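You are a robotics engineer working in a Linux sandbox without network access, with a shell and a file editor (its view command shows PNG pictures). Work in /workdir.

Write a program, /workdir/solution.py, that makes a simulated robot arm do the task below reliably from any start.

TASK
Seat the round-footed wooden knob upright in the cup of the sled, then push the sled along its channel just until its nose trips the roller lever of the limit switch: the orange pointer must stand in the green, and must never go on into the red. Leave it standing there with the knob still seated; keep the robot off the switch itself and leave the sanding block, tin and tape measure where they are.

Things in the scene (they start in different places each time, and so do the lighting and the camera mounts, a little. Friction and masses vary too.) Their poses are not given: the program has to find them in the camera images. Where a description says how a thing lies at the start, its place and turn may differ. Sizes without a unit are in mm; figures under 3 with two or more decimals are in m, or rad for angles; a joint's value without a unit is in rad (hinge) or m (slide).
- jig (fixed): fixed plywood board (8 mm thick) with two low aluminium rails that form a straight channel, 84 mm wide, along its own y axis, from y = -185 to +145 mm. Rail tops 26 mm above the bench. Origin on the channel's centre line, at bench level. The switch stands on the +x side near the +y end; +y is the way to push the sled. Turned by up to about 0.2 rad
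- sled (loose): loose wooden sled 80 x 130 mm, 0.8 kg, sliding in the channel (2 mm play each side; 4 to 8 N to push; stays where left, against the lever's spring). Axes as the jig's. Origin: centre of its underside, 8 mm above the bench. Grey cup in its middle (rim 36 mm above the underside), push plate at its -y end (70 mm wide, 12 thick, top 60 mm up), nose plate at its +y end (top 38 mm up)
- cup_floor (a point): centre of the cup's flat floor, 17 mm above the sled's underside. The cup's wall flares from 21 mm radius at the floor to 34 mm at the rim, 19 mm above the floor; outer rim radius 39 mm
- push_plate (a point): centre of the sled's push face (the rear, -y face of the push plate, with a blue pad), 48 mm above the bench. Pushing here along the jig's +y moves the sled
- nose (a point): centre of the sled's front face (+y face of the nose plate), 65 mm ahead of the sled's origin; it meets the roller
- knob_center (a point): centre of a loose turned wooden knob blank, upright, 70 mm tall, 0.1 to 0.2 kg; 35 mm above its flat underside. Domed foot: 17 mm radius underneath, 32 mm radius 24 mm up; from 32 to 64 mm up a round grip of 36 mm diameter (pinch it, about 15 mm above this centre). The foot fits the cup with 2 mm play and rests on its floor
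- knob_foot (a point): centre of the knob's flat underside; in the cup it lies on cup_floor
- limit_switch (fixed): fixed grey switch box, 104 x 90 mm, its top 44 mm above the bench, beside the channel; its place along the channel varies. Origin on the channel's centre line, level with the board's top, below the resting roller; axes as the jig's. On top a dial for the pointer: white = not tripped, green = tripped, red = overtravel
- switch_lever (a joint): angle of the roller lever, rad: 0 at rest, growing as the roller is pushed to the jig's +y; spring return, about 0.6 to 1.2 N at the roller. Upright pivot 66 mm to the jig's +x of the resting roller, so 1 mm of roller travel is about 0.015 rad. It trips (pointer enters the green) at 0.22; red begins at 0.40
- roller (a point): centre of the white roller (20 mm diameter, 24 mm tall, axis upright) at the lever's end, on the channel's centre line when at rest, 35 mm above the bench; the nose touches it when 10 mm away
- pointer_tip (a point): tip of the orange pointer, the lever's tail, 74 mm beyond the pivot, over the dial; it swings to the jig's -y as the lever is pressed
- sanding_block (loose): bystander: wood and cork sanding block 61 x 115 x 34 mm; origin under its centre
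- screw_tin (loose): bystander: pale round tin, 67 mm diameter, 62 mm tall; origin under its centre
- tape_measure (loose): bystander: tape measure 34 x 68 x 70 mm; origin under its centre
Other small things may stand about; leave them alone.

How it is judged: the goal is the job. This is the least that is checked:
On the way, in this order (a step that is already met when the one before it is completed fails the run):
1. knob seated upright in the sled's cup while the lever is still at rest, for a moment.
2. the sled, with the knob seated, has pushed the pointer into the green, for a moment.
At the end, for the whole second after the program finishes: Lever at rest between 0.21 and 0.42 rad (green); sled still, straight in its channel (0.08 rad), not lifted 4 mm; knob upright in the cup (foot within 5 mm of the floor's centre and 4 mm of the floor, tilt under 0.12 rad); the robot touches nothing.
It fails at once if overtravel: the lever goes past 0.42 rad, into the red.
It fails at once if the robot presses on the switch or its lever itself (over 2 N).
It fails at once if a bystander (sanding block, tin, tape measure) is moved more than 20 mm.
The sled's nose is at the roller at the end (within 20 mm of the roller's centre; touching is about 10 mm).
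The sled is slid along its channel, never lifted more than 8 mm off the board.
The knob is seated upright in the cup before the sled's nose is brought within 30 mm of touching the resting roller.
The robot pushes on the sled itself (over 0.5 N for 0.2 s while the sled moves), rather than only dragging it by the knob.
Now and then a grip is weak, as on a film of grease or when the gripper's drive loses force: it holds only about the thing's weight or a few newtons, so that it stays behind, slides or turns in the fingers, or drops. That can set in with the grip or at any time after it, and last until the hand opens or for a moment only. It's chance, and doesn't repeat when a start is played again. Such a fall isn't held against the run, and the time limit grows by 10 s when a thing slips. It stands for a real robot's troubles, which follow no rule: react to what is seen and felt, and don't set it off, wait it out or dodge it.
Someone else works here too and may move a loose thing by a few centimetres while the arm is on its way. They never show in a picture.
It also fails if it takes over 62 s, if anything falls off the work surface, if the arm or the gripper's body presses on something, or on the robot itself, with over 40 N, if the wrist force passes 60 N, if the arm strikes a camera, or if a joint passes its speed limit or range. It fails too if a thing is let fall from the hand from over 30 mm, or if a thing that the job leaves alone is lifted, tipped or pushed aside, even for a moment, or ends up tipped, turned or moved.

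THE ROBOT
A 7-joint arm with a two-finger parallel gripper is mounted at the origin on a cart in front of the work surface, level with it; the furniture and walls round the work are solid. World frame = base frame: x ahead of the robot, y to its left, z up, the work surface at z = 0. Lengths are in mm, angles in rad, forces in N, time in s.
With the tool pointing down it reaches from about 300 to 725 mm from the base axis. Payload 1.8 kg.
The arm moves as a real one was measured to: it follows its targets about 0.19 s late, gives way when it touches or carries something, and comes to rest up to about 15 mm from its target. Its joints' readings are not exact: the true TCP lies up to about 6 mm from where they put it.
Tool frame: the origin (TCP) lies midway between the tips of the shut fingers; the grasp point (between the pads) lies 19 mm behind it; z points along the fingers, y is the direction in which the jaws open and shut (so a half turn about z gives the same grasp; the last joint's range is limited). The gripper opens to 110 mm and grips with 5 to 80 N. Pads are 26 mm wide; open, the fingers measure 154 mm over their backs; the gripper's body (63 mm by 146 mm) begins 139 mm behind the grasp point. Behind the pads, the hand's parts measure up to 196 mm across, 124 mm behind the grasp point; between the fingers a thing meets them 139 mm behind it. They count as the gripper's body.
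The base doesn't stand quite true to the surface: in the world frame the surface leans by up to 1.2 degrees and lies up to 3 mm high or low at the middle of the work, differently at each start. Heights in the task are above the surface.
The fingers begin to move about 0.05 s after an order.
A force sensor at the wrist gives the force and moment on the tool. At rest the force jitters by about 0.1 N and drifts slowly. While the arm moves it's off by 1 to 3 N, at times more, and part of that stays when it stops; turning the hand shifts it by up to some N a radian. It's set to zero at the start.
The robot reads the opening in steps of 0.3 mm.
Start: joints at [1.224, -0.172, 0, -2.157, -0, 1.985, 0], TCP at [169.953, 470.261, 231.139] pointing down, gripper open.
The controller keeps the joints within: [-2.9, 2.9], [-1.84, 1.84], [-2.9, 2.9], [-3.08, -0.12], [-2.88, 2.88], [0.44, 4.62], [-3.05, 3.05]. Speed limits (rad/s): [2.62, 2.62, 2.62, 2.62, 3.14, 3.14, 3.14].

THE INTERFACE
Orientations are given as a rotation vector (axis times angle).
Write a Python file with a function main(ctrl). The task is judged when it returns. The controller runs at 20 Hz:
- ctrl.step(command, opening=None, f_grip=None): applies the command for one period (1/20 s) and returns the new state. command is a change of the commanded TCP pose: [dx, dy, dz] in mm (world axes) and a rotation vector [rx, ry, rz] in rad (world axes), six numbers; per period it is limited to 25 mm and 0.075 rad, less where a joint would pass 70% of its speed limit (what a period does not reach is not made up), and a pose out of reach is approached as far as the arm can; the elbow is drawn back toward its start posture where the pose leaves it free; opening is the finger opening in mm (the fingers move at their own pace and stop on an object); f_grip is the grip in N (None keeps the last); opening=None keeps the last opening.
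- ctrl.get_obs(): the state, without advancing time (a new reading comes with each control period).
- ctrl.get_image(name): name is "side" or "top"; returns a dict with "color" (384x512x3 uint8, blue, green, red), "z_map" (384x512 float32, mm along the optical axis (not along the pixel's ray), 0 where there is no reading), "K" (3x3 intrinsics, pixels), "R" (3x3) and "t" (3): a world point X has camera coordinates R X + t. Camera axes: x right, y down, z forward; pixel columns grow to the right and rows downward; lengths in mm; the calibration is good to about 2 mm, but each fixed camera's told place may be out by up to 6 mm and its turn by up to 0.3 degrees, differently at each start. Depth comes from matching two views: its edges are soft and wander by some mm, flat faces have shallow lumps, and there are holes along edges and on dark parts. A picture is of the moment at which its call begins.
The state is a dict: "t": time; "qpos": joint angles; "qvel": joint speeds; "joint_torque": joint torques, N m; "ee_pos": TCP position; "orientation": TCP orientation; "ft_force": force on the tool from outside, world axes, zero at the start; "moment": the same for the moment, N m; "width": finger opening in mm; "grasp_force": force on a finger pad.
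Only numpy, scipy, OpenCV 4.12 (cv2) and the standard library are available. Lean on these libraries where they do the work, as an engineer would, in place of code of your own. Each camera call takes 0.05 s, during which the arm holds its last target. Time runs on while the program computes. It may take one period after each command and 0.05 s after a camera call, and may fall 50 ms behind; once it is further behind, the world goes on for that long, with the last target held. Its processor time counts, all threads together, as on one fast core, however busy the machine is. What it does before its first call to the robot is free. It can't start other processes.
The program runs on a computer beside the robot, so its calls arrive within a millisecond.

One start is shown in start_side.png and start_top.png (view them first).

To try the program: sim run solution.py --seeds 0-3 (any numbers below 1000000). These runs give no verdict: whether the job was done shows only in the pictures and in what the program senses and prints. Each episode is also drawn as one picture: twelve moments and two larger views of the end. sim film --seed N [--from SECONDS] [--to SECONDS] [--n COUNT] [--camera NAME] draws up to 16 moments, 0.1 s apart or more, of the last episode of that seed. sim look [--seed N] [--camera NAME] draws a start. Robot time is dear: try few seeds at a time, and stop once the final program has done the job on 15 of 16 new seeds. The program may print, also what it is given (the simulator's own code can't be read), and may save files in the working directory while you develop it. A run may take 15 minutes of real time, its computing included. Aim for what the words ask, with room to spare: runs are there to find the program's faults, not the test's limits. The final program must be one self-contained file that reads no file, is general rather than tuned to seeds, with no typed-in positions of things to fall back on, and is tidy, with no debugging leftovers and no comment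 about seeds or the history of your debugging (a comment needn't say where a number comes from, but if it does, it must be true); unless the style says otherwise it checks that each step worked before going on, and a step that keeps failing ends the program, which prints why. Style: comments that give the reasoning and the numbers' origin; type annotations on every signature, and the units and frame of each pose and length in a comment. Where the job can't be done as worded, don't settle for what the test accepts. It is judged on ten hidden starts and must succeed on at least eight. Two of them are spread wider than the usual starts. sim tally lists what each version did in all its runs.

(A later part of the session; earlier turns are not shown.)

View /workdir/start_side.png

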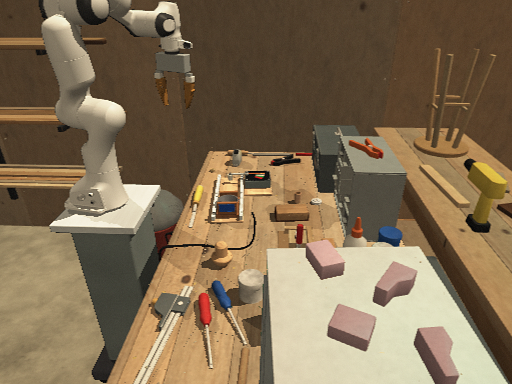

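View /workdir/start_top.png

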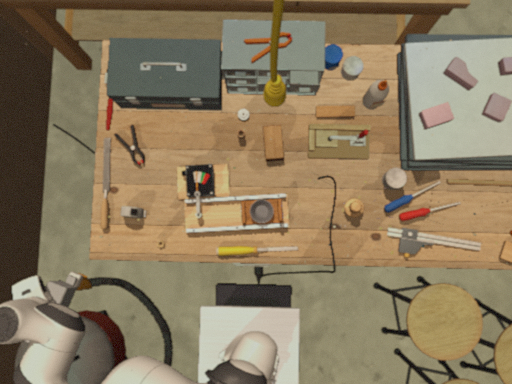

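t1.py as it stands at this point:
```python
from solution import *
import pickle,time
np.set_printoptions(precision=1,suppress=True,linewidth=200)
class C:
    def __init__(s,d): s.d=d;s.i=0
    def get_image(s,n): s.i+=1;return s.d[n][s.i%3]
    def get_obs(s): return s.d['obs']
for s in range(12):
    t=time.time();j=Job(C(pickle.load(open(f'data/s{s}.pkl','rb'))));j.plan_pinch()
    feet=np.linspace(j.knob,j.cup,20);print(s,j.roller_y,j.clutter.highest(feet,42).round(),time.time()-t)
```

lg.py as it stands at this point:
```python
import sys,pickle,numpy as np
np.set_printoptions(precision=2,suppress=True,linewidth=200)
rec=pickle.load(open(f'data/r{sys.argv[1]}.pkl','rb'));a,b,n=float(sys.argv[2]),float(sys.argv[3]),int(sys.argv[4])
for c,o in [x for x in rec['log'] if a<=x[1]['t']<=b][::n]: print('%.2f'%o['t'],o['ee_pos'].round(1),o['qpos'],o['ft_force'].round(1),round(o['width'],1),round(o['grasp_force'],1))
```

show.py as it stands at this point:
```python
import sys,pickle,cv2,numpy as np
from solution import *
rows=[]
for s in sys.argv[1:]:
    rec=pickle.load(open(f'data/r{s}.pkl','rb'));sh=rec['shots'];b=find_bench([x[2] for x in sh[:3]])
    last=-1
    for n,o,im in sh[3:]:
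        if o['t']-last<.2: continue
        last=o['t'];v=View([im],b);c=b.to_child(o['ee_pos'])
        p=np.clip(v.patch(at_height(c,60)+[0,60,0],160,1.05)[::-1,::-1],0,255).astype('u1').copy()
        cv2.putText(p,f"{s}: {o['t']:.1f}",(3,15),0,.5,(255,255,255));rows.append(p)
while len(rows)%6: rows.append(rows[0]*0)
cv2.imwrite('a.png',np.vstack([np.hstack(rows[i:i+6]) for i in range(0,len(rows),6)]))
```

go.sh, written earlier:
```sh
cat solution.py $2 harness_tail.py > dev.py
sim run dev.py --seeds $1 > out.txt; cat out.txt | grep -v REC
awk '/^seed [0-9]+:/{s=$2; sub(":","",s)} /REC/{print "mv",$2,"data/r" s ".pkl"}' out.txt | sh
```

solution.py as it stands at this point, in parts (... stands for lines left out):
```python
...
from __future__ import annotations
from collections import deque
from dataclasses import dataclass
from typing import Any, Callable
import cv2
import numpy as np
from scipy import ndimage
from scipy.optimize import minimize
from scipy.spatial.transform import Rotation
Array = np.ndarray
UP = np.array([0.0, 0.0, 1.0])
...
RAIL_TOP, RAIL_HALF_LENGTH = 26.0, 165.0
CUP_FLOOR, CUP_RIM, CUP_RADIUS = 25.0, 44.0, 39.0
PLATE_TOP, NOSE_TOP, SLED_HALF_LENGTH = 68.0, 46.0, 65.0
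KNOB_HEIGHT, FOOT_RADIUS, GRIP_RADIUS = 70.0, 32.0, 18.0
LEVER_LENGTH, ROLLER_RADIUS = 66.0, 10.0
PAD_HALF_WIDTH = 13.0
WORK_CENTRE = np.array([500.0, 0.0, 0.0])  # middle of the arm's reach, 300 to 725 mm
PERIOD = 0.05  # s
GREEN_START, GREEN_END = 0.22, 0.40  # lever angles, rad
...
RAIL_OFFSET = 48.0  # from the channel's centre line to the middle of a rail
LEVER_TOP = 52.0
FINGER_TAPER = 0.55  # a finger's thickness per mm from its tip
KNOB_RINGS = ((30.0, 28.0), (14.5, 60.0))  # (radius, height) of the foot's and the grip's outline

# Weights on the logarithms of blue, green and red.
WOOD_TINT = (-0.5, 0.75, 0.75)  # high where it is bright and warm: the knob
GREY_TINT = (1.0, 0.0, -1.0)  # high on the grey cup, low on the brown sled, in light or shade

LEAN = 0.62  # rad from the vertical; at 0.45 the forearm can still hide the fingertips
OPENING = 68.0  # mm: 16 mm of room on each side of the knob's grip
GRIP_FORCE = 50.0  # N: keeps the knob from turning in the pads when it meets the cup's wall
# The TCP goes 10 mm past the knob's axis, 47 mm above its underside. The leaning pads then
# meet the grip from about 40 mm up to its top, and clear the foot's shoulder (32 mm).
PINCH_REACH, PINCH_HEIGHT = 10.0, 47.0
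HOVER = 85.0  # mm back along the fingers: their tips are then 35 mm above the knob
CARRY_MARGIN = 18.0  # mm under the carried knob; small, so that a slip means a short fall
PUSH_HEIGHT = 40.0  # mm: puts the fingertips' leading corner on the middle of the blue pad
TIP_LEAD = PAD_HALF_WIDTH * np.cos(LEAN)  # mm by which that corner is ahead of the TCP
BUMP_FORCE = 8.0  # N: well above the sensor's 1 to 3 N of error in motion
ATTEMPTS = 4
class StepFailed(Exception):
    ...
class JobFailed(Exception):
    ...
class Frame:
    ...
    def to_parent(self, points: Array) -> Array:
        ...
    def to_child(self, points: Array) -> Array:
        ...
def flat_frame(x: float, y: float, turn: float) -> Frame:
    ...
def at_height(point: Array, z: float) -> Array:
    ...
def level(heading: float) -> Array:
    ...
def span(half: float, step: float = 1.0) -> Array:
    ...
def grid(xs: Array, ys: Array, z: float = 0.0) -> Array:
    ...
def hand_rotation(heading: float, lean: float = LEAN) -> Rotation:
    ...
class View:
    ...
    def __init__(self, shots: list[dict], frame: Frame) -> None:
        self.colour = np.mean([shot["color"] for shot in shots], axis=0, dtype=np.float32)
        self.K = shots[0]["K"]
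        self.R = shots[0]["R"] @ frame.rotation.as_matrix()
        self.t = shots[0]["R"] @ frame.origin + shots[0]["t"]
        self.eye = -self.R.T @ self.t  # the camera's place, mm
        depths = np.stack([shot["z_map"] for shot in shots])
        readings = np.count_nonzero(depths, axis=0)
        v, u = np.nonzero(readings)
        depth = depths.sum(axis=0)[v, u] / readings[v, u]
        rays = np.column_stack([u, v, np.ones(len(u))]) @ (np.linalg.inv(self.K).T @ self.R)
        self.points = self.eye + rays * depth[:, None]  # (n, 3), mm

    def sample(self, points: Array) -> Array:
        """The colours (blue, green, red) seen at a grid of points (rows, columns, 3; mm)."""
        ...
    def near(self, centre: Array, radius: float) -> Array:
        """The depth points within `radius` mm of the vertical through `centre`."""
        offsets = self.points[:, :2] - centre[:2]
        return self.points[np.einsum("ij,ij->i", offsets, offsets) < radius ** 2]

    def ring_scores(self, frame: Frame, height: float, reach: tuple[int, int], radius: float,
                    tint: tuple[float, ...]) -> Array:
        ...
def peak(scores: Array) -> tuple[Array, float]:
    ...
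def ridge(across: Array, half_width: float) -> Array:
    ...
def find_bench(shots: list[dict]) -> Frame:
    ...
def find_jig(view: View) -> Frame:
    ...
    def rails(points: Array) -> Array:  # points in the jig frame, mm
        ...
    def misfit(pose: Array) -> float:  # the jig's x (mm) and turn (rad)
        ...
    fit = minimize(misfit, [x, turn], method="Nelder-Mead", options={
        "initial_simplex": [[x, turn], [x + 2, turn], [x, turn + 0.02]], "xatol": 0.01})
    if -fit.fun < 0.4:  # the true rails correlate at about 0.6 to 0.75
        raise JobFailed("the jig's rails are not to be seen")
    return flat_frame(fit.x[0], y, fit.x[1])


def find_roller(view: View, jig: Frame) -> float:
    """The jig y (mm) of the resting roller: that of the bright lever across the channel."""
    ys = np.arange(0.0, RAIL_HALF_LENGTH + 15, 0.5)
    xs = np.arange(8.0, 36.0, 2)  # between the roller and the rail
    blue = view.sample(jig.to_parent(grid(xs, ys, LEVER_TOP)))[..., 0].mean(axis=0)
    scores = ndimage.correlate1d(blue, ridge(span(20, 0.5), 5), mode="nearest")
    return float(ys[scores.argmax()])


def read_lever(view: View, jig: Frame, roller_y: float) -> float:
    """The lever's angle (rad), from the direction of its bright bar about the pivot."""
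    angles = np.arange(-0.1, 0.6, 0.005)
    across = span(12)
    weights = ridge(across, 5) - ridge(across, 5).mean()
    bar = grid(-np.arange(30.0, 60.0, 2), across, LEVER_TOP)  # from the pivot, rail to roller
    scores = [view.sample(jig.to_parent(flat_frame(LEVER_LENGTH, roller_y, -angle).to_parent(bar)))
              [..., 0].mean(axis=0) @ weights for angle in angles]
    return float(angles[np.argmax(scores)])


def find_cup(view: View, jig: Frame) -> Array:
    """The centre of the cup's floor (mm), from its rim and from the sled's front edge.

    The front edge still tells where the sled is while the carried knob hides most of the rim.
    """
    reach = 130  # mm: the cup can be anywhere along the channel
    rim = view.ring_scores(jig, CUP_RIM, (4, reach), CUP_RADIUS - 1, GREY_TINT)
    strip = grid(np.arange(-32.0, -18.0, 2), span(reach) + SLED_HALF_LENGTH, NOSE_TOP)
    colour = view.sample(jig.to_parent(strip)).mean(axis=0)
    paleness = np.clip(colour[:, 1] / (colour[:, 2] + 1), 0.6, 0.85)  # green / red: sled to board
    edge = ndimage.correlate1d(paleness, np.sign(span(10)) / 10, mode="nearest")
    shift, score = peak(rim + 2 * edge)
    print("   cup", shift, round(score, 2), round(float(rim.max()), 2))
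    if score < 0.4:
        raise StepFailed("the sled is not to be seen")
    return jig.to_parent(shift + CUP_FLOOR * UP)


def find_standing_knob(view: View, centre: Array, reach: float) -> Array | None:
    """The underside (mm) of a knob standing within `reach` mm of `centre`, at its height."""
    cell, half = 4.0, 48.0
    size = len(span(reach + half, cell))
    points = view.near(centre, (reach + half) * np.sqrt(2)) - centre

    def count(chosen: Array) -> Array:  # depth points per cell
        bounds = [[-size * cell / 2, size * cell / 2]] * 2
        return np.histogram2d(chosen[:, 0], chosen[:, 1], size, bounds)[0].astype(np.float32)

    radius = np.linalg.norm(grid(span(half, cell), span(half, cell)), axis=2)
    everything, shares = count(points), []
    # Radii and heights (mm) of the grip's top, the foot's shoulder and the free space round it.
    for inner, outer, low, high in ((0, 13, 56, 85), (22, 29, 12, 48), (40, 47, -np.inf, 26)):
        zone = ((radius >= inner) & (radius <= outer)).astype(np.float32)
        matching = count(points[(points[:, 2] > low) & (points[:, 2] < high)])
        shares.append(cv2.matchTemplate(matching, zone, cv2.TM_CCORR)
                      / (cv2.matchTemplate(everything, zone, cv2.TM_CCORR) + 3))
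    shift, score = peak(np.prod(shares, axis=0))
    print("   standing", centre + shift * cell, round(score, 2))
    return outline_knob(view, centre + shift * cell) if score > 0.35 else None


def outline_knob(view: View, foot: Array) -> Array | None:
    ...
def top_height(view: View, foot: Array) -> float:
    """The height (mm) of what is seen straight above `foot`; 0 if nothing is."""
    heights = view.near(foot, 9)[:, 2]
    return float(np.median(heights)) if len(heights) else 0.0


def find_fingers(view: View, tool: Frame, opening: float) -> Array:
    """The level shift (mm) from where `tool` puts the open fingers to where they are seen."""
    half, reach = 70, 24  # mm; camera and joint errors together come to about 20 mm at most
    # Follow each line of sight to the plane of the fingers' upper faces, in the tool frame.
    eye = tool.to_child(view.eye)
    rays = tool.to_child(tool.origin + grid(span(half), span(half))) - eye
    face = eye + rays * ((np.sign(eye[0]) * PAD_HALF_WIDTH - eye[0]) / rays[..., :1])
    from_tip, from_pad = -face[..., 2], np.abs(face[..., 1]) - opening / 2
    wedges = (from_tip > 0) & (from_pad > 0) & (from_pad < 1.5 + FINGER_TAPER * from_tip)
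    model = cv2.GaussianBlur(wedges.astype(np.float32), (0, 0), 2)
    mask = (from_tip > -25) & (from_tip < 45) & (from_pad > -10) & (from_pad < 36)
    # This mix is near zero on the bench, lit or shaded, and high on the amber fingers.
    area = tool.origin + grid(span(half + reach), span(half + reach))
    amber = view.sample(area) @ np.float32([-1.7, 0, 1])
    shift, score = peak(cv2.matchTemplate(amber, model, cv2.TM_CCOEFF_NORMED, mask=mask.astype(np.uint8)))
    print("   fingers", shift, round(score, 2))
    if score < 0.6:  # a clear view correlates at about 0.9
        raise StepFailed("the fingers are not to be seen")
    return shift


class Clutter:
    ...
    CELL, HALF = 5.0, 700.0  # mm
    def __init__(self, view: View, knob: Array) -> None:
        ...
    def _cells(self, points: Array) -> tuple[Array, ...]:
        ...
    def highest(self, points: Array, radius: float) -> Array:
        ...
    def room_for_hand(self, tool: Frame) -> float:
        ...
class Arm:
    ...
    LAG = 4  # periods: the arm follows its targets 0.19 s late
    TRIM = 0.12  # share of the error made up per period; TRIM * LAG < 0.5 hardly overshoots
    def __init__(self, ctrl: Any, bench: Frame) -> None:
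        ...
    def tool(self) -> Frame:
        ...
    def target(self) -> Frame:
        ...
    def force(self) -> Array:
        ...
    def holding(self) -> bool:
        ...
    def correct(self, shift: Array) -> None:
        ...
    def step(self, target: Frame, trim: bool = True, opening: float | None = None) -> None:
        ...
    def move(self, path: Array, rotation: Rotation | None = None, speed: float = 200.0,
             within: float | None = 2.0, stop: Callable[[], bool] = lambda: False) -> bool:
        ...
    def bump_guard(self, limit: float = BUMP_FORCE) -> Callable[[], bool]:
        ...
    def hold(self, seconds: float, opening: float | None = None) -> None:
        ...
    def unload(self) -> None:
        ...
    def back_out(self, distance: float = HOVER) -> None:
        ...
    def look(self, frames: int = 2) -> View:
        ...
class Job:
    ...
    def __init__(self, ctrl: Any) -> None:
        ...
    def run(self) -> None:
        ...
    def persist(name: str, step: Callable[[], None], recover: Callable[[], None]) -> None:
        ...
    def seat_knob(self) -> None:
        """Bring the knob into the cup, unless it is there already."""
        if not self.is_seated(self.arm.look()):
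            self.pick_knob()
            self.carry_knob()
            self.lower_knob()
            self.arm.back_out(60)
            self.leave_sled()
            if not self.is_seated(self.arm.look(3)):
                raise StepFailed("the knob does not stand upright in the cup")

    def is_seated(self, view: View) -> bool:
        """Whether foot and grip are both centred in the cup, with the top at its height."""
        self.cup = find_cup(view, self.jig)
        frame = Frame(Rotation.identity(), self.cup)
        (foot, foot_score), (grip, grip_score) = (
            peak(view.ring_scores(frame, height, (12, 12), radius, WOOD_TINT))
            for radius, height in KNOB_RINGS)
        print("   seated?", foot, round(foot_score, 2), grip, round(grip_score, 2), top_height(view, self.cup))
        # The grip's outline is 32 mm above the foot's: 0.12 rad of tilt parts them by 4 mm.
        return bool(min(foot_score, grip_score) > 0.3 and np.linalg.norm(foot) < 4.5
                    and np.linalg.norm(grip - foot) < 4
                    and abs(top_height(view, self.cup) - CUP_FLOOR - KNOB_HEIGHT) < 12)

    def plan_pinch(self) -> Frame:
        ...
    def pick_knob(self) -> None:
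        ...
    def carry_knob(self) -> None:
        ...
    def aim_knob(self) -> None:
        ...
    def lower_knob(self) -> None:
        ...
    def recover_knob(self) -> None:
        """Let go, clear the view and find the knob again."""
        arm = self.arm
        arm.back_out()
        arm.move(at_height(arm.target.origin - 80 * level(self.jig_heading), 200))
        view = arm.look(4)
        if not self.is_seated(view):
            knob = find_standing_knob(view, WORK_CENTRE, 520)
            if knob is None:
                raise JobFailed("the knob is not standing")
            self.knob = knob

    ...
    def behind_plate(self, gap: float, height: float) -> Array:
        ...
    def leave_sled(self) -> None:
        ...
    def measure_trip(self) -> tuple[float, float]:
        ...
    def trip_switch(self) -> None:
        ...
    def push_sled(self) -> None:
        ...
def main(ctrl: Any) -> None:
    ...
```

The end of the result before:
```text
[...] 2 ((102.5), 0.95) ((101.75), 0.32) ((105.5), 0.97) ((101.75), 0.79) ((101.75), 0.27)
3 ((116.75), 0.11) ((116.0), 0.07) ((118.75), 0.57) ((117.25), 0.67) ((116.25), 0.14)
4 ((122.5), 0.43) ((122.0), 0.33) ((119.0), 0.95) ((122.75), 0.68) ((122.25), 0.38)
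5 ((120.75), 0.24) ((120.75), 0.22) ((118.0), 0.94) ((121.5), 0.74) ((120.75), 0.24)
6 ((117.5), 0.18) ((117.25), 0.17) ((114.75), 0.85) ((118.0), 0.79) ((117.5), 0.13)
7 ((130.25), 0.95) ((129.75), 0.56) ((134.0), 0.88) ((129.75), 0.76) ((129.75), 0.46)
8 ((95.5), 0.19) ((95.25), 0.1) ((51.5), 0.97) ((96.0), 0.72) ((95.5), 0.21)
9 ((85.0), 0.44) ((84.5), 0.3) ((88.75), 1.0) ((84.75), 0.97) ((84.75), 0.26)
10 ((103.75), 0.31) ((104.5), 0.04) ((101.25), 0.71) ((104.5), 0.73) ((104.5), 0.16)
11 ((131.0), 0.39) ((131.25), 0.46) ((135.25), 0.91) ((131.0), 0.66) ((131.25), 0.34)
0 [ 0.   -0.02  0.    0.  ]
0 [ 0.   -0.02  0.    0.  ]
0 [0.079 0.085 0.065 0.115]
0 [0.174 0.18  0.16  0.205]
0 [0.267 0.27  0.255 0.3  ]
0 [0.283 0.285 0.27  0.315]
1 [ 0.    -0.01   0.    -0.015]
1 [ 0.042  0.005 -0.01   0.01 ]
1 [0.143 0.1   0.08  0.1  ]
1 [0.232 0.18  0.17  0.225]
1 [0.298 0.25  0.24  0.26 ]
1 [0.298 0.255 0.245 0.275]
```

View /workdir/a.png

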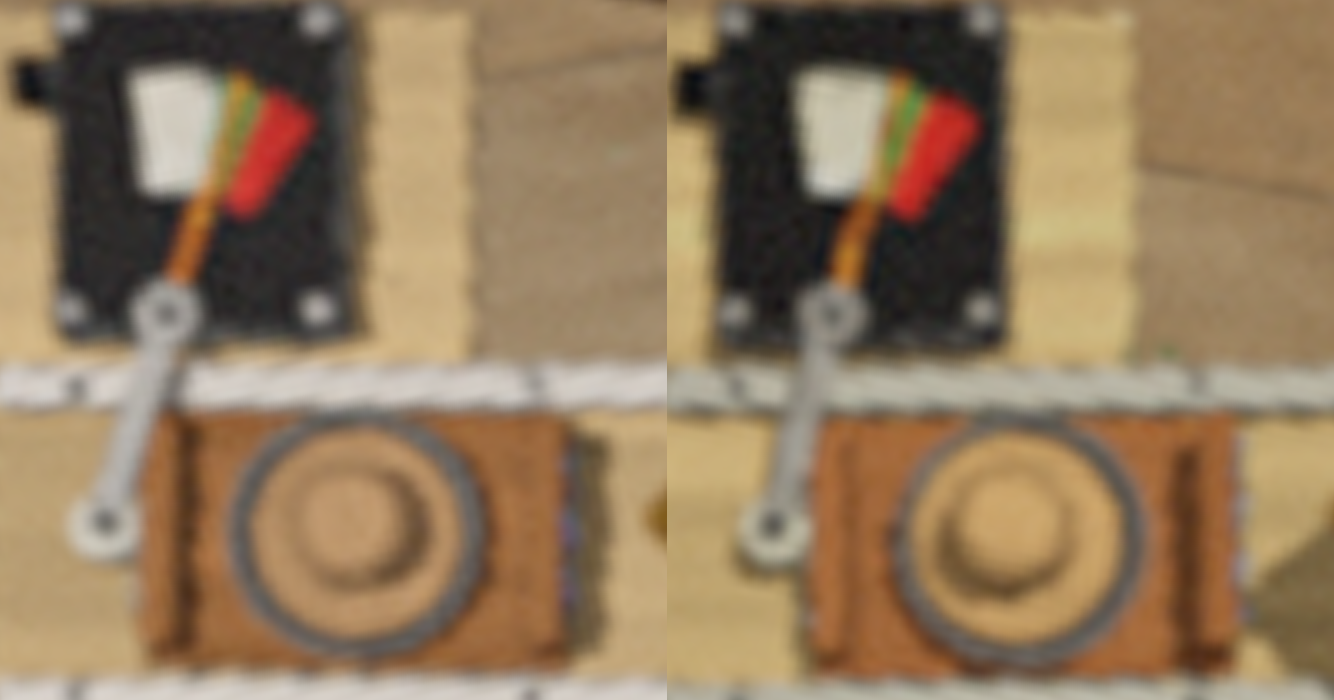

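```bash
cd /workdir; python3 - <<'E'
s=open('solution.py').read()
a=s.index('def find_roller');b=s.index('def find_cup')
s=s[:a]+'''def find_roller(view: View, jig: Frame) -> float:
    """The jig y (mm) of the resting roller: that of the white lever across the channel."""
    ys = np.arange(0.0, RAIL_HALF_LENGTH + 15, 0.25)
    xs = np.arange(-6.0, LEVER_LENGTH + 8, 2)  # from the roller to the pivot
    white = view.sample(jig.to_parent(grid(xs, ys, LEVER_TOP))).mean(axis=0) @ WHITE_MIX
    scores = ndimage.correlate1d(white, ridge(span(20, 0.25), 5), mode="nearest")
    return float(ys[scores.argmax()])


def read_lever(view: View, jig: Frame, roller_y: float) -> float:
    """The lever's angle (rad): the mean of the directions of its white bar and its pointer.

    They lie on opposite sides of the pivot, so an error in the pivot's place largely cancels.
    """
    angles, across = np.arange(-0.1, 0.6, 0.005), span(12)
    levers = [flat_frame(LEVER_LENGTH, roller_y, -angle) for angle in angles]
    weights = ridge(across, 4.5) - ridge(across, 4.5).mean()
    readings = []
    # In mm from the pivot: the bar beyond the rail, and the pointer short of the dial.
    for radii, mix in ((-np.arange(30.0, 70.0, 2), WHITE_MIX), (np.arange(14.0, 34.0, 2), RED_MIX)):
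        strip = grid(radii, across, LEVER_TOP)
        scores = [weights @ view.sample(jig.to_parent(lever.to_parent(strip))).mean(axis=0) @ mix
                  for lever in levers]
        readings.append(angles[np.argmax(scores)])
    return float(np.mean(readings))


'''+s[b:]
s=s.replace('''
LEAN = 0.62''','''# Weights on blue, green and red themselves. The first two are near zero on wood, lit or shaded.
WHITE_MIX = np.float32([1, 0, -0.6])
AMBER_MIX = np.float32([-1.7, 0, 1])
RED_MIX = np.float32([0, 0, 1])

LEAN = 0.62''')
s=s.replace('''    # This mix is near zero on the bench, lit or shaded, and high on the amber fingers.
''','').replace('@ np.float32([-1.7, 0, 1])\n    shift','@ AMBER_MIX\n    shift')
open('solution.py','w').write(s)
E
sh go.sh 2-5
```

```text
seed 2: ran (6.17 s, 0.47 s of it while the program computed)
  peaks (forces smoothed over 0.04 s; joint_speed as a share of its limit): {'wrist_N': 2.48, 'joint_speed': 0.57}
  printed:
       cup [ -0.4 -65.4   0. ] 0.95 0.61
       standing [ 388.  -269.6    0. ] 0.85
       outline [-0.4 -0.4  0. ] 0.6 top 68.6
    2.1 look [430.3  97.6 219.3] [-9.7 -2.4 -0.7] [ 0.8 -1.4 -0.8] 68.0
       cup [ -4.4 -36.6   0. ] 0.19 0.2
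    seating the knob: the sled is not to be seen
    4.8 look [429.3 -33.  199.3] [ 2.  -1.2 -0.7] [0.3 0.1 0.1] 68.0
       cup [ -0.4 -64.4   0. ] 0.83 0.51
       seated? [ 0.6 -8.6  0. ] 0.25 [-9.6  8.4  0. ] 0.36 28.27326693470036
       standing [459.2 425.6   0. ] 0.55
       outline [ 7.4 10.4  0. ] 0.24 top 53.0
    stopped: the knob is not standing
seed 3: ran (6.7 s, 0.6 s of it while the program computed)
  peaks (forces smoothed over 0.04 s; joint_speed as a share of its limit): {'wrist_N': 2.46, 'joint_speed': 0.57}
  printed:
       cup [ -0.6 -74.6   0. ] 1.0 0.68
       standing [ 528.8 -300.8    0. ] 0.91
       outline [-0.4  1.6  0. ] 0.58 top 68.5
    2.1 look [430.7  97.3 219.4] [-9.3 -2.7 -0.6] [-0.4 -2.2  0.1] 68.0
       cup [ -1.8 -78.6   0. ] 0.14 0.14
    seating the knob: the sled is not to be seen
    5.2 look [447.1 -36.7 199.2] [ 5.5 -3.9 -0.8] [-0.2 -0.1 -0. ] 68.0
       cup [  0.2 -73.8   0. ] 0.9 0.6
       seated? [10.4 -0.6  0. ] 0.24 [  2.4 -12.4   0. ] 0.43 27.286001884178972
       standing [402.4 392.8   0. ] 0.51
       outline [-4.2 -1.8  0. ] 0.11 top 65.6
    stopped: the knob is not standing
seed 4: ran (25.78 s, 0.88 s of it while the program computed)
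  peaks (forces smoothed over 0.04 s; joint_speed as a share of its limit): {'wrist_N': 10.81, 'joint_speed': 0.57}
  printed:
       cup [ -0.4 -75.8   0. ] 0.96 0.63
       standing [ 503.2 -221.6    0. ] 0.88
       outline [ 0.8 -0.4  0. ] 0.54 top 69.9
    2.1 look [430.   97.2 219.1] [-10.   -2.8  -0.9] [ 2.1 -2.5 -1. ] 68.0
       cup [  1.2 -75.6   0. ] 0.5 0.21
       seated? [ 5.  -4.4  0. ] 0.35 [ 4.4 12.4  0. ] 0.37 266.82256007017736
       rooms [15 15 15 15 15 15]
    4.7 look [ 490.6 -261.6  118.7] [ 2.5 -3.5  2.5] [ 0.2 -0.1 -1.3] 68.0
       fingers [-9.2  6.6  0. ] 0.95
       standing [ 503.2 -220.4    0. ] 0.83
       outline [ 0.8 -1.4  0. ] 0.54 top 67.4
    7.1 look [ 508.9 -213.8   44.8] [ 0.9 -1.2 -2.2] [-0.2 -0.4 -1.2] 68.0
       outline [ 0.6 -0.4  0. ] 0.54 top 67.0
    8.2 look [ 511.1 -212.7   68.3] [ 3.  -0.  -0.7] [ 0.1  0.2 -2.4] 32.7
       sag -0.46317225429170605 49.89744364392408
    8.3 look [ 510.5 -212.5   68.3] [ 2.5  0.2 -0.7] [-0.   0.3 -2.6] 32.7
       cup [ -0.2 -75.8   0. ] 0.95 0.63
    11.3 look [472.2  87.8 131.7] [ 0.9  1.1 -0.1] [-0.1 -0.7 -3. ] 31.0
       cup [  0.4 -74.6   0. ] 0.63 0.33
       sag 4.109902857634239 49.95310791002339
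       outline [-1.2 -3.4  0. ] 0.44 top 66.3
    12.5 look [472.1  89.1  82.3] [ 0.   1.3 -2.5] [ 0.5 -0.7 -2.9] 31.0
       cup [  0.2 -74.6   0. ] 0.67 0.39
       sag -1.0864404991048389 49.95299864892445
       outline [ 0.4 -0.6  0. ] 0.48 top 71.1
       lowered [ 0.5 -0.6  1.3] [-1.5 -1.2  6.7]
    15.7 look [454.7 -22.4 110.4] [-0.5 -5.3  0.4] [ 0.2 -0.7 -1.1] 68.0
       cup [ -0.4 -75.4   0. ] 0.94 0.64
       seated? [-0.4  0.6  0. ] 0.79 [-0.6  0.4  0. ] 0.53 93.2950165930065
    15.9 look [454.5 -21.9 110.3] [-0.7 -4.8  0.3] [ 0.2 -0.8 -1. ] 68.0
       cup [ -0.2 -75.4   0. ] 0.94 0.64
    17.8 look [456.2 -18.2  37.4] [ 1.1 -0.3 -2.6] [ 0.4 -0.7 -0.9] 0.6
       cup [ -0.2 -75.4   0. ] 0.95 0.64
    21.1 look [478.8 130.7  40.5] [0.6 1.6 0.5] [-0.5 -5.5  3.6] 0.6
       cup [ 1.4 49.6  0. ] 0.93 0.64
    21.9 look [480.9 146.5  40.5] [0.3 2.7 0.5] [-0.8 -6.9  5.3] 0.6
       cup [ 1.2 64.6  0. ] 0.95 0.64
       travel 17.350000000000023 15.848594916951662
    22.5 look [481.8 150.4  40.4] [0.3 0.4 0.4] [-1.  -7.7  5.9] 0.6
       cup [ 1.2 68.4  0. ] 0.96 0.64
       travel 21.150000000000034 19.661903045144875
    24.2 look [475.6 127.  109.2] [-1.8  2.8 -0.8] [ 0.3 -0.5 -1.2] 0.6
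       cup [ 1.2 68.4  0. ] 0.95 0.64
       travel 21.150000000000034 19.819349563811286
    24.4 look [476.5 125.3 109.5] [-0.9  1.2 -0.5] [ 0.2 -0.5 -1.2] 0.6
       cup [ 1.2 68.4  0. ] 0.95 0.64
       seated? [-0.6  0.6  0. ] 0.79 [-1.2 -0.4  0. ] 0.53 93.23642643200901
    done: the knob is seated and the lever stands at 0.32 rad
seed 5: ran (6.15 s, 0.5 s of it while the program computed)
  peaks (forces smoothed over 0.04 s; joint_speed as a share of its limit): {'wrist_N': 2.49, 'joint_speed': 0.57}
  printed:
       cup [ -0.2 -70.6   0. ] 0.97 0.61
       standing [ 464.8 -268.     0. ] 0.74
       outline [0.2 7.4 0. ] 0.55 top 65.4
    2.1 look [430.1  97.6 219.2] [-9.9 -2.4 -0.8] [-0.  -4.5  0.3] 68.0
       cup [ -4.4 -36.6   0. ] 0.22 0.15
    seating the knob: the sled is not to be seen
    4.7 look [426.2 -32.2 199.2] [ 1.5 -0.9 -0.8] [-0.3 -2.9  0.3] 68.0
       cup [ -0.2 -70.6   0. ] 0.91 0.55
       seated? [  3.4 -12.4   0. ] 0.05 [-10.6  -1.4   0. ] 0.4 25.39736547963514
       standing [385.6 424.8   0. ] 0.5
       outline [-4.4 -6.6  0. ] 0.13 top 60.2
    stopped: the knob is not standing
seed 2 drawn, picture: /workdir/pics/film_19_2.png
seed 3 drawn, picture: /workdir/pics/film_19_3.png
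seed 4 drawn, picture: /workdir/pics/film_19_4.png
seed 5 drawn, picture: /workdir/pics/film_19_5.png
4 run
```

```bash
cd /workdir; python3 - <<'E'
s=open('solution.py').read()
def rep(a,b):
    global s
    assert s.count(a)==1,a
    s=s.replace(a,b)
rep('''# (n, 3), mm
''','''# (n, 3), mm
        # Blue is at most 0.7 of red on the woods here, and at least 0.9 on grey and white.
        self.wooden = self.colour[v, u, 0] < 0.8 * self.colour[v, u, 2]
''')
rep('''        """The depth points within `radius` mm of the vertical through `centre`."""
        offsets = self.points[:, :2] - centre[:2]
        return self.points[np.einsum("ij,ij->i", offsets, offsets) < radius ** 2]''','''        """Which depth points are within `radius` mm of the vertical through `centre`."""
        offsets = self.points[:, :2] - centre[:2]
        return np.einsum("ij,ij->i", offsets, offsets) < radius ** 2''')
rep('''    points = view.near(centre, (reach + half) * np.sqrt(2)) - centre
''','''    nearby = view.near(centre, (reach + half) * np.sqrt(2))
    points, wooden = view.points[nearby] - centre, view.wooden[nearby]
''')
a=s.index('    # Radii and heights (mm) of the grip');b=s.index('        shares.append')
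s=s[:a]+'''    z = points[:, 2]
    # Radii and heights (mm) of the grip's top, the foot's shoulder and the free space round it.
    for inner, outer, fits in ((0, 13, wooden & (z > 56) & (z < 85)),
                               (22, 29, wooden & (z > 10) & (z < 50)), (40, 47, z < 26)):
        zone = ((radius >= inner) & (radius <= outer)).astype(np.float32)
        matching = count(points[fits])
'''+s[b:]
rep('view.near(foot, 9)[:, 2]','view.points[view.near(foot, 9), 2]')
a=s.index('        if not self.is_seated(self.arm.look()):');b=s.index('    def is_seated')
s=s[:a]+'''        if self.knob is not None:
            self.pick_knob()
            self.carry_knob()
            self.lower_knob()
            self.arm.back_out(60)
            self.leave_sled()
            if not self.is_seated(self.arm.look(3)):
                raise StepFailed("the knob does not stand upright in the cup")

'''+s[b:]
rep('''        arm.move(at_height(arm.target.origin - 80 * level(self.jig_heading), 200))
        view = arm.look(4)
        if not self.is_seated(view):''','''        arm.move([at_height(arm.target.origin, 170), np.array([270, -290, 200.])], hand_rotation(0.9), 280, within=10)
        view = arm.look(4)
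        self.knob = None
        if not self.is_seated(view):''')
open('solution.py','w').write(s)
E
python3 t1.py | grep standing; sh go.sh 5-12 | grep -vE "look|cup \[|outline|rooms|drawn"
```

```text
   standing [ 491.2 -355.2    0. ] 0.86
   standing [ 529.6 -284.8    0. ] 0.91
   standing [ 388.8 -269.6    0. ] 0.88
   standing [ 529.6 -299.2    0. ] 0.91
   standing [ 502.4 -221.6    0. ] 0.92
   standing [ 465.6 -268.     0. ] 0.74
   standing [ 443.2 -337.6    0. ] 0.91
   standing [ 366.4 -305.6    0. ] 0.72
   standing [ 484.  -266.4    0. ] 0.63
   standing [ 426.4 -348.8    0. ] 0.89
   standing [ 510.4 -257.6    0. ] 0.81
   standing [ 417.6 -241.6    0. ] 0.87
seed 5: ran (27.82 s, 1.87 s of it while the program computed)
  peaks (forces smoothed over 0.04 s; joint_speed as a share of its limit): {'wrist_N': 8.94, 'joint_speed': 0.57}
  printed:
       standing [ 464.8 -268.     0. ] 0.76
       fingers [-2.6  5.4  0. ] 0.9
       standing [ 466.6 -266.2    0. ] 0.84
       sag 1.477667811956266 49.86523128930912
       sag -0.5023188959594052 49.86605036345736
       sag 1.5910563922228107 49.86638021146973
       lowered [-0.5  0.2 -0.9] [-2.3 -1.4  8.8]
       seated? [-0.6 -0.6  0. ] 0.77 [-0.6 -0.4  0. ] 0.56 93.82340060375327
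       travel 16.650000000000006 14.885814745155686
       travel 21.44999999999999 19.504333639648436
       travel 21.650000000000006 19.504333639648436
       seated? [-0.4 -0.2  0. ] 0.77 [-0.6 -0.4  0. ] 0.57 93.89931050364544
    done: the knob is seated and the lever stands at 0.32 rad
seed 6: ran (26.94 s, 1.14 s of it while the program computed)
  peaks (forces smoothed over 0.04 s; joint_speed as a share of its limit): {'wrist_N': 5.42, 'joint_speed': 0.57}
  printed:
       standing [ 443.2 -336.8    0. ] 0.89
       fingers [-1.2  1.6  0. ] 0.62
       standing [ 443.2 -335.2    0. ] 0.83
       sag -3.797749966125501 49.96160635051638
       sag 1.8339993400248318 49.96149450433222
       sag -1.814352207973343 49.961673090601835
       lowered [-1.6 -0.5 -0.4] [-0.9 -0.9  7.1]
       seated? [-1.4  0.6  0. ] 0.77 [-2.6  0.8  0. ] 0.47 94.65560435264229
       travel 18.700000000000017 17.922097839103472
       travel 21.100000000000023 20.604704440510645
       travel 21.100000000000023 20.604704440510645
       seated? [-1.2  1.2  0. ] 0.77 [-2.4  1.2  0. ] 0.49 88.90456044977748
    done: the knob is seated and the lever stands at 0.32 rad
seed 7: ran (26.0 s, 1.15 s of it while the program computed)
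  peaks (forces smoothed over 0.04 s; joint_speed as a share of its limit): {'wrist_N': 6.4, 'joint_speed': 0.57}
  printed:
       standing [ 366.4 -306.4    0. ] 0.7
       fingers [2.6 2.6 0. ] 0.83
       standing [ 367.  -308.8    0. ] 0.81
       sag 0.9562902552506003 49.957251777796046
       sag -4.832472733060172 49.957042256464774
       sag -1.6691325416417442 49.95683055753034
       lowered [-0.7  0.1 -1.2] [-3.4 -2.8 12.6]
       seated? [-1.2 -0.4  0. ] 0.78 [-1.6 -0.4  0. ] 0.59 94.23665577804604
       travel 6.650000000000006 4.945360680001005
       travel 19.44999999999999 18.556391785489428
       travel 19.650000000000034 18.714677804541978
       seated? [-1.4 -0.6  0. ] 0.79 [-1.8 -1.4  0. ] 0.55 95.2948298741693
    done: the knob is seated and the lever stands at 0.29 rad
seed 8: ran (28.27 s, 1.42 s of it while the program computed)
  peaks (forces smoothed over 0.04 s; joint_speed as a share of its limit): {'wrist_N': 5.75, 'joint_speed': 0.57}; upsets: ['knob was moved 16 mm at 3.2 s']
  printed:
       standing [ 484.8 -267.2    0. ] 0.63
       fingers [-3.4  4.4  0. ] 0.93
       standing [ 493.4 -254.2    0. ] 0.77
       fingers [-2.4  2.4  0. ] 0.94
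       standing [ 492.6 -253.2    0. ] 0.85
       sag -2.4185191601082323 49.952093076717574
       sag 3.6540705739345753 49.95193927818036
       sag 4.184154908757023 49.95180585356138
       lowered [-2.6  0.3 -0.3] [-1.5 -0.8  6.3]
       seated? [-1.6  0.2  0. ] 0.76 [-2.6 -0.4  0. ] 0.54 90.8219561877828
       travel 19.099999999999994 18.23947280523153
       travel 19.099999999999994 18.23947280523153
       seated? [-1.6  0.4  0. ] 0.77 [-2.4 -0.4  0. ] 0.53 91.65175783803352
    done: the knob is seated and the lever stands at 0.29 rad
seed 9: ran (26.97 s, 1.38 s of it while the program computed)
  peaks (forces smoothed over 0.04 s; joint_speed as a share of its limit): {'wrist_N': 4.84, 'joint_speed': 0.56}; upsets: ['knob was moved 22 mm at 3.5 s']
  printed:
       standing [ 425.6 -347.2    0. ] 0.91
       fingers [4.6 6.8 0. ] 0.86
       standing [ 404.2 -357.4    0. ] 0.61
       fingers [1.2 0.4 0. ] 0.92
       standing [ 404.6 -354.6    0. ] 0.87
       sag -4.968303182790571 49.88981941029016
       sag -0.32525781591661485 49.89072163159577
       sag -4.139521568612395 49.890682921679215
       lowered [-1.3 -1.3 -1.3] [-0.7 -1.3  8.1]
       seated? [-0.6  0.2  0. ] 0.77 [-1.4 -0.4  0. ] 0.55 95.93038744441264
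       travel 16.650000000000006 16.96731642488226
       travel 21.450000000000003 21.386839874061334
       travel 21.85000000000001 21.698765211677628
       seated? [-0.6  0.2  0. ] 0.77 [-1.6 -0.4  0. ] 0.56 91.90714216581136
    done: the knob is seated and the lever stands at 0.34 rad
seed 10: ran (26.74 s, 1.39 s of it while the program computed)
  peaks (forces smoothed over 0.04 s; joint_speed as a share of its limit): {'wrist_N': 4.64, 'joint_speed': 0.57}
  printed:
       standing [ 510.4 -255.2    0. ] 0.85
       fingers [-2.4  8.6  0. ] 0.93
       standing [ 511.2 -255.6    0. ] 0.88
       sag -2.232462039912768 49.93792963033684
       sag 1.0845696916480847 49.93768504233685
       sag 1.2748829261232117 49.937983307640934
       lowered [-0.   0.6 -1.5] [-1.8 -0.6  7.5]
       seated? [-1.4 -0.6  0. ] 0.75 [-1.4  0.2  0. ] 0.57 94.75391905807192
       travel 18.89999999999999 16.328661310798534
       travel 21.900000000000006 19.03089795406494
       travel 21.900000000000006 19.188830108160445
       seated? [-1.4 -0.8  0. ] 0.76 [-1.4 -0.6  0. ] 0.54 90.16067436992353
    done: the knob is seated and the lever stands at 0.32 rad
seed 11: ran (24.89 s, 0.79 s of it while the program computed)
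  peaks (forces smoothed over 0.04 s; joint_speed as a share of its limit): {'wrist_N': 7.19, 'joint_speed': 0.56}
  printed:
       standing [ 417.6 -242.4    0. ] 0.87
       fingers [-10.2   1.8   0. ] 0.96
       standing [ 416.6 -241.2    0. ] 0.82
       sag 0.3371060077909789 49.94189534058023
       sag 5.590940905747516 49.70275167860848
       sag 1.9595340466344453 49.70221451963113
       lowered [-1.8 -0.7  4.8] [-2.  -0.6  7.4]
       seated? [-1.2  0.4  0. ] 0.77 [-1.8  0.2  0. ] 0.43 92.49398672646771
       travel 18.549999999999955 18.714677804541978
       travel 20.349999999999966 20.604704440510645
       travel 20.349999999999966 20.604704440510645
       seated? [-1.6 -0.2  0. ] 0.78 [-2.6 -0.6  0. ] 0.37 93.6337962027593
    done: the knob is seated and the lever stands at 0.32 rad
seed 12: ran (26.35 s, 1.05 s of it while the program computed)
  peaks (forces smoothed over 0.04 s; joint_speed as a share of its limit): {'wrist_N': 6.59, 'joint_speed': 0.56}
  printed:
       standing [ 485.6 -278.4    0. ] 0.94
       fingers [-1.6  8.6  0. ] 0.94
       standing [ 481.8 -277.2    0. ] 0.87
       sag 0.49157403481706297 49.90150770066748
       sag 0.08338715803847663 49.901978871359916
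       sag 3.698411102003604 49.90219003123457
       lowered [-0.   1.1 -1.2] [-1.1 -1.5  6.7]
       seated? [-0.6  0.4  0. ] 0.79 [-1.4  0.6  0. ] 0.63 90.98734317286062
       travel 19.649999999999977 18.080841824768772
       travel 19.649999999999977 18.23947280523153
       seated? [-0.4  0.6  0. ] 0.79 [-0.6  0.4  0. ] 0.59 94.24854560134497
    done: the knob is seated and the lever stands at 0.29 rad
8 run
```

```bash
cd /workdir; grep look out.txt | awk '{print}' | sed -n '1,200p' | awk '{print $1,$NF}' | tr '\n' ';' | fold -w 200; echo; python3 lg.py 11 6.6 12.5 2; python3 show.py 6 11
```

View /workdir/a.png

```text
4.8 68.0;7.2 68.0;8.6 32.7;8.6 32.7;11.4 32.7;13.4 32.7;17.4 68.0;17.6 68.0;19.7 0.6;22.8 0.6;23.7 0.6;24.4 0.6;26.2 0.6;26.4 0.6;5.0 68.0;7.5 68.0;8.8 32.7;8.9 32.7;11.7 32.7;12.7 32.7;17.4 68.0;17.6
 68.0;19.6 0.6;22.5 0.6;23.2 0.6;23.8 0.6;25.3 0.6;25.5 0.6;4.7 68.0;7.1 68.0;8.4 32.7;8.5 32.7;10.6 32.7;12.4 32.7;17.1 68.0;17.2 68.0;19.2 0.6;22.1 0.6;22.9 0.6;24.4 0.6;24.5 0.6;4.8 68.0;5.9 68.0;8
.3 68.0;9.5 32.7;9.6 32.7;12.4 32.7;14.4 32.7;19.5 68.0;19.6 68.0;21.6 0.6;24.4 0.6;25.1 0.6;26.5 0.6;26.8 0.6;5.1 68.0;6.0 68.0;8.5 68.0;9.7 32.7;9.7 32.7;12.3 32.7;14.2 32.7;18.1 68.0;18.2 68.0;20.2
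 0.6;22.5 0.6;23.3 0.6;23.9 0.6;25.4 0.6;25.6 0.6;4.6 68.0;6.9 68.0;8.2 32.7;8.3 32.7;11.0 32.7;12.9 32.7;16.8 68.0;17.0 68.0;19.1 0.6;22.2 0.6;22.9 0.6;23.6 0.6;25.1 0.6;25.3 0.6;4.3 68.0;6.8 68.0;8.
0 32.4;8.0 32.4;10.2 28.9;11.3 28.9;16.1 68.0;16.2 68.0;17.5 0.6;20.4 0.6;21.1 0.6;21.8 0.6;23.4 0.6;23.5 0.6;4.8 68.0;7.1 68.0;8.4 32.7;8.4 32.7;11.1 32.7;13.0 32.7;17.1 68.0;17.2 68.0;19.3 0.6;22.6 
0.6;23.3 0.6;24.8 0.6;25.0 0.6;
6.62 [ 430.  -235.4   44.7] [ 1.06 -0.68 -1.89 -2.31 -0.09  2.35 -1.82] [-1.3 -0.7 -1.3] 68.0 0.0
6.72 [ 430.  -236.4   45.5] [ 1.05 -0.68 -1.88 -2.31 -0.09  2.35 -1.82] [-0.8 -1.  -1.5] 68.0 0.0
6.92 [ 430.6 -237.4   47.1] [ 1.05 -0.68 -1.88 -2.31 -0.09  2.35 -1.81] [-0.7 -1.3 -1.1] 59.0 0.0
7.03 [ 430.6 -237.6   47.3] [ 1.05 -0.68 -1.88 -2.31 -0.09  2.35 -1.81] [-1.  -0.8 -1.6] 32.4 50.0
7.12 [ 430.6 -237.7   47.3] [ 1.05 -0.68 -1.88 -2.31 -0.09  2.35 -1.81] [-1.1 -0.6 -1.5] 32.4 50.0
7.22 [ 430.6 -237.7   47.3] [ 1.05 -0.68 -1.88 -2.31 -0.09  2.35 -1.81] [-1.1 -0.7 -1.4] 32.4 50.0
7.33 [ 430.6 -237.8   47.4] [ 1.05 -0.68 -1.87 -2.31 -0.09  2.35 -1.81] [-1.3 -1.  -3.1] 32.4 49.9
7.42 [ 431.6 -238.4   49.5] [ 1.04 -0.68 -1.87 -2.31 -0.09  2.35 -1.81] [-1.7 -1.3 -3.5] 32.4 49.9
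7.53 [ 434.4 -239.7   55.4] [ 1.03 -0.68 -1.85 -2.31 -0.09  2.35 -1.8 ] [-1.2 -1.4 -3.3] 32.4 49.9
7.62 [ 436.  -239.6   62.8] [ 1.01 -0.68 -1.82 -2.31 -0.09  2.34 -1.8 ] [-1.4 -1.3 -1.8] 32.4 49.9
7.72 [ 435.9 -239.    67.7] [ 0.99 -0.68 -1.81 -2.31 -0.09  2.33 -1.79] [-0.9 -1.5 -2. ] 32.4 49.9
7.83 [ 434.6 -238.2   69.8] [ 0.99 -0.68 -1.8  -2.31 -0.09  2.32 -1.79] [-0.6 -1.5 -2.2] 32.4 49.9
8.14 [ 431.1 -236.3   70.5] [ 0.98 -0.68 -1.8  -2.31 -0.09  2.31 -1.79] [-0.7 -1.3 -2.6] 32.4 49.9
8.24 [ 431.  -236.1   70.5] [ 0.98 -0.68 -1.8  -2.31 -0.09  2.31 -1.79] [-0.9 -1.6 -2.3] 32.4 49.9
8.34 [ 430.2 -235.2   70.4] [ 0.98 -0.68 -1.8  -2.31 -0.09  2.3  -1.79] [-1.2 -2.  -2.7] 32.4 49.9
8.44 [ 430.3 -232.    71.4] [ 0.98 -0.68 -1.79 -2.32 -0.09  2.3  -1.79] [-1.9 -2.6 -2.8] 32.4 49.9
8.54 [ 432.3 -224.2   72.8] [ 0.98 -0.68 -1.78 -2.32 -0.09  2.3  -1.79] [-1.7 -3.3 -3. ] 32.4 49.9
8.64 [ 435.9 -210.6   74.1] [ 0.99 -0.68 -1.77 -2.33 -0.09  2.3  -1.78] [-1.3 -2.1 -2.2] 32.4 49.9
8.74 [ 442.3 -193.7   79.3] [ 1.   -0.68 -1.74 -2.34 -0.09  2.29 -1.77] [-1.5 -1.  -4. ] 32.4 49.9
8.84 [ 449.9 -175.8   91.3] [ 1.01 -0.68 -1.7  -2.34 -0.09  2.27 -1.76] [-1.7 -2.2 -1.4] 32.1 17.3
8.94 [ 457.  -157.9  107.2] [ 1.01 -0.68 -1.65 -2.34 -0.08  2.25 -1.74] [-1.6 -2.1 -2.4] 28.9 49.7
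9.04 [ 463.7 -141.9  124.1] [ 1.01 -0.67 -1.6  -2.32 -0.07  2.22 -1.73] [-2.  -2.5 -0.6] 28.9 49.7
9.14 [ 471.5 -126.5  134.6] [ 1.03 -0.65 -1.57 -2.32 -0.05  2.2  -1.72] [-0.6 -3.1 -0.9] 28.9 49.7
9.24 [ 478.8 -107.7  137.7] [ 1.07 -0.64 -1.57 -2.31 -0.04  2.2  -1.71] [-0.3 -3.1 -1.6] 28.9 49.7
9.34 [484.5 -85.3 138.3] [ 1.12 -0.63 -1.57 -2.31 -0.03  2.2  -1.71] [-0.1 -0.  -2.6] 28.9 49.7
9.44 [489.5 -63.  137.8] [ 1.17 -0.62 -1.58 -2.3  -0.02  2.2  -1.7 ] [ 0.1 -0.5 -1.4] 28.9 49.7
9.54 [494.1 -44.  136.3] [ 1.23 -0.62 -1.59 -2.29 -0.02  2.2  -1.69] [ 0.2 -1.  -3.5] 28.9 49.7
9.64 [499.2 -29.9 134.5] [ 1.29 -0.61 -1.61 -2.28 -0.02  2.21 -1.68] [ 1.  -0.4 -2.9] 28.9 49.7
9.74 [504.6 -20.7 133. ] [ 1.33 -0.61 -1.63 -2.27 -0.02  2.21 -1.68] [-0.2 -0.1 -2.7] 28.9 49.7
9.84 [508.9 -16.4 131.9] [ 1.35 -0.61 -1.64 -2.27 -0.02  2.22 -1.68] [ 0.2 -0.9 -2.2] 28.9 49.7
9.94 [511.3 -16.7 131.2] [ 1.36 -0.61 -1.64 -2.27 -0.02  2.23 -1.68] [-0.1 -1.1 -1.8] 28.9 49.7
10.04 [512.7 -19.6 130.6] [ 1.36 -0.61 -1.65 -2.26 -0.02  2.23 -1.68] [-0.2 -1.2 -2.1] 28.9 49.7
10.33 [515.  -23.9 130. ] [ 1.36 -0.61 -1.66 -2.26 -0.01  2.24 -1.68] [ 0.3 -1.4 -2.2] 28.9 49.7
10.43 [515.1 -23.9 130.1] [ 1.36 -0.61 -1.66 -2.26 -0.01  2.24 -1.68] [ 0.1 -1.1 -2.1] 28.9 49.7
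10.53 [515.8 -24.5 130.3] [ 1.36 -0.61 -1.66 -2.26 -0.01  2.24 -1.68] [ 0.3 -0.9 -2. ] 28.9 49.7
10.63 [517.4 -26.1 128.6] [ 1.36 -0.61 -1.66 -2.26 -0.01  2.24 -1.68] [-0.1 -1.4 -1.6] 28.9 49.7
10.73 [518.9 -27.7 123.3] [ 1.38 -0.61 -1.68 -2.26 -0.01  2.26 -1.68] [-0.2 -1.8 -2.4] 28.9 49.7
10.83 [520.5 -28.6 115.6] [ 1.4  -0.61 -1.71 -2.26 -0.01  2.27 -1.69] [-0.2 -1.6 -2.1] 28.9 49.7
10.93 [521.6 -27.9 106.5] [ 1.43 -0.62 -1.75 -2.26 -0.01  2.29 -1.69] [ 0.4 -1.6 -2.7] 28.9 49.7
11.03 [521.6 -26.1  97.2] [ 1.45 -0.63 -1.77 -2.27 -0.02  2.31 -1.7 ] [ 0.3 -1.2 -2.4] 28.9 49.7
11.13 [520.7 -23.7  89.7] [ 1.47 -0.64 -1.79 -2.27 -0.03  2.32 -1.71] [-0.1 -1.4 -3.5] 28.9 49.7
11.23 [519.8 -21.4  85.6] [ 1.48 -0.65 -1.8  -2.27 -0.03  2.33 -1.71] [-0.1 -1.7 -2.8] 28.9 49.7
11.54 [519.9 -19.7  83.9] [ 1.48 -0.67 -1.81 -2.27 -0.04  2.33 -1.71] [ 0.  -1.6 -2.6] 28.9 49.7
11.64 [520.1 -19.8  83.7] [ 1.48 -0.67 -1.81 -2.28 -0.04  2.33 -1.71] [ 0.3 -1.8 -2.3] 28.9 49.7
11.74 [520.1 -19.5  83.2] [ 1.48 -0.67 -1.81 -2.28 -0.04  2.34 -1.71] [ 0.5 -1.7 -2.6] 28.9 49.7
11.84 [519.9 -19.3  82.7] [ 1.48 -0.67 -1.81 -2.28 -0.05  2.34 -1.71] [ 0.1 -1.8 -2.1] 28.9 49.7
11.94 [519.7 -19.2  82.4] [ 1.48 -0.67 -1.81 -2.28 -0.05  2.34 -1.71] [ 0.1 -1.5 -2.4] 28.9 49.7
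12.04 [519.9 -18.8  82.6] [ 1.48 -0.67 -1.8  -2.28 -0.05  2.34 -1.71] [-0.  -1.4 -2.4] 28.9 49.7
12.14 [520.2 -18.1  83.1] [ 1.48 -0.67 -1.8  -2.28 -0.05  2.34 -1.71] [ 0.2 -1.4 -2. ] 28.9 49.7
12.24 [520.6 -17.3  83.7] [ 1.48 -0.67 -1.8  -2.28 -0.05  2.34 -1.71] [ 0.1 -1.6 -2.4] 28.9 49.7
12.34 [520.9 -16.6  84.2] [ 1.48 -0.67 -1.8  -2.28 -0.05  2.34 -1.71] [-0.1 -1.7 -2.5] 28.9 49.7
12.44 [521.  -16.3  84.6] [ 1.48 -0.67 -1.8  -2.28 -0.05  2.34 -1.71] [ 0.3 -1.4 -2.4] 28.9 49.7
Traceback (most recent call last):
  File "/workdir/show.py", line 10, in <module>
    p=np.clip(v.patch(at_height(c,60)+[0,60,0],160,1.05)[::-1,::-1],0,255).astype('u1').copy()
              ^^^^^^^
AttributeError: 'View' object has no attribute 'patch'
```

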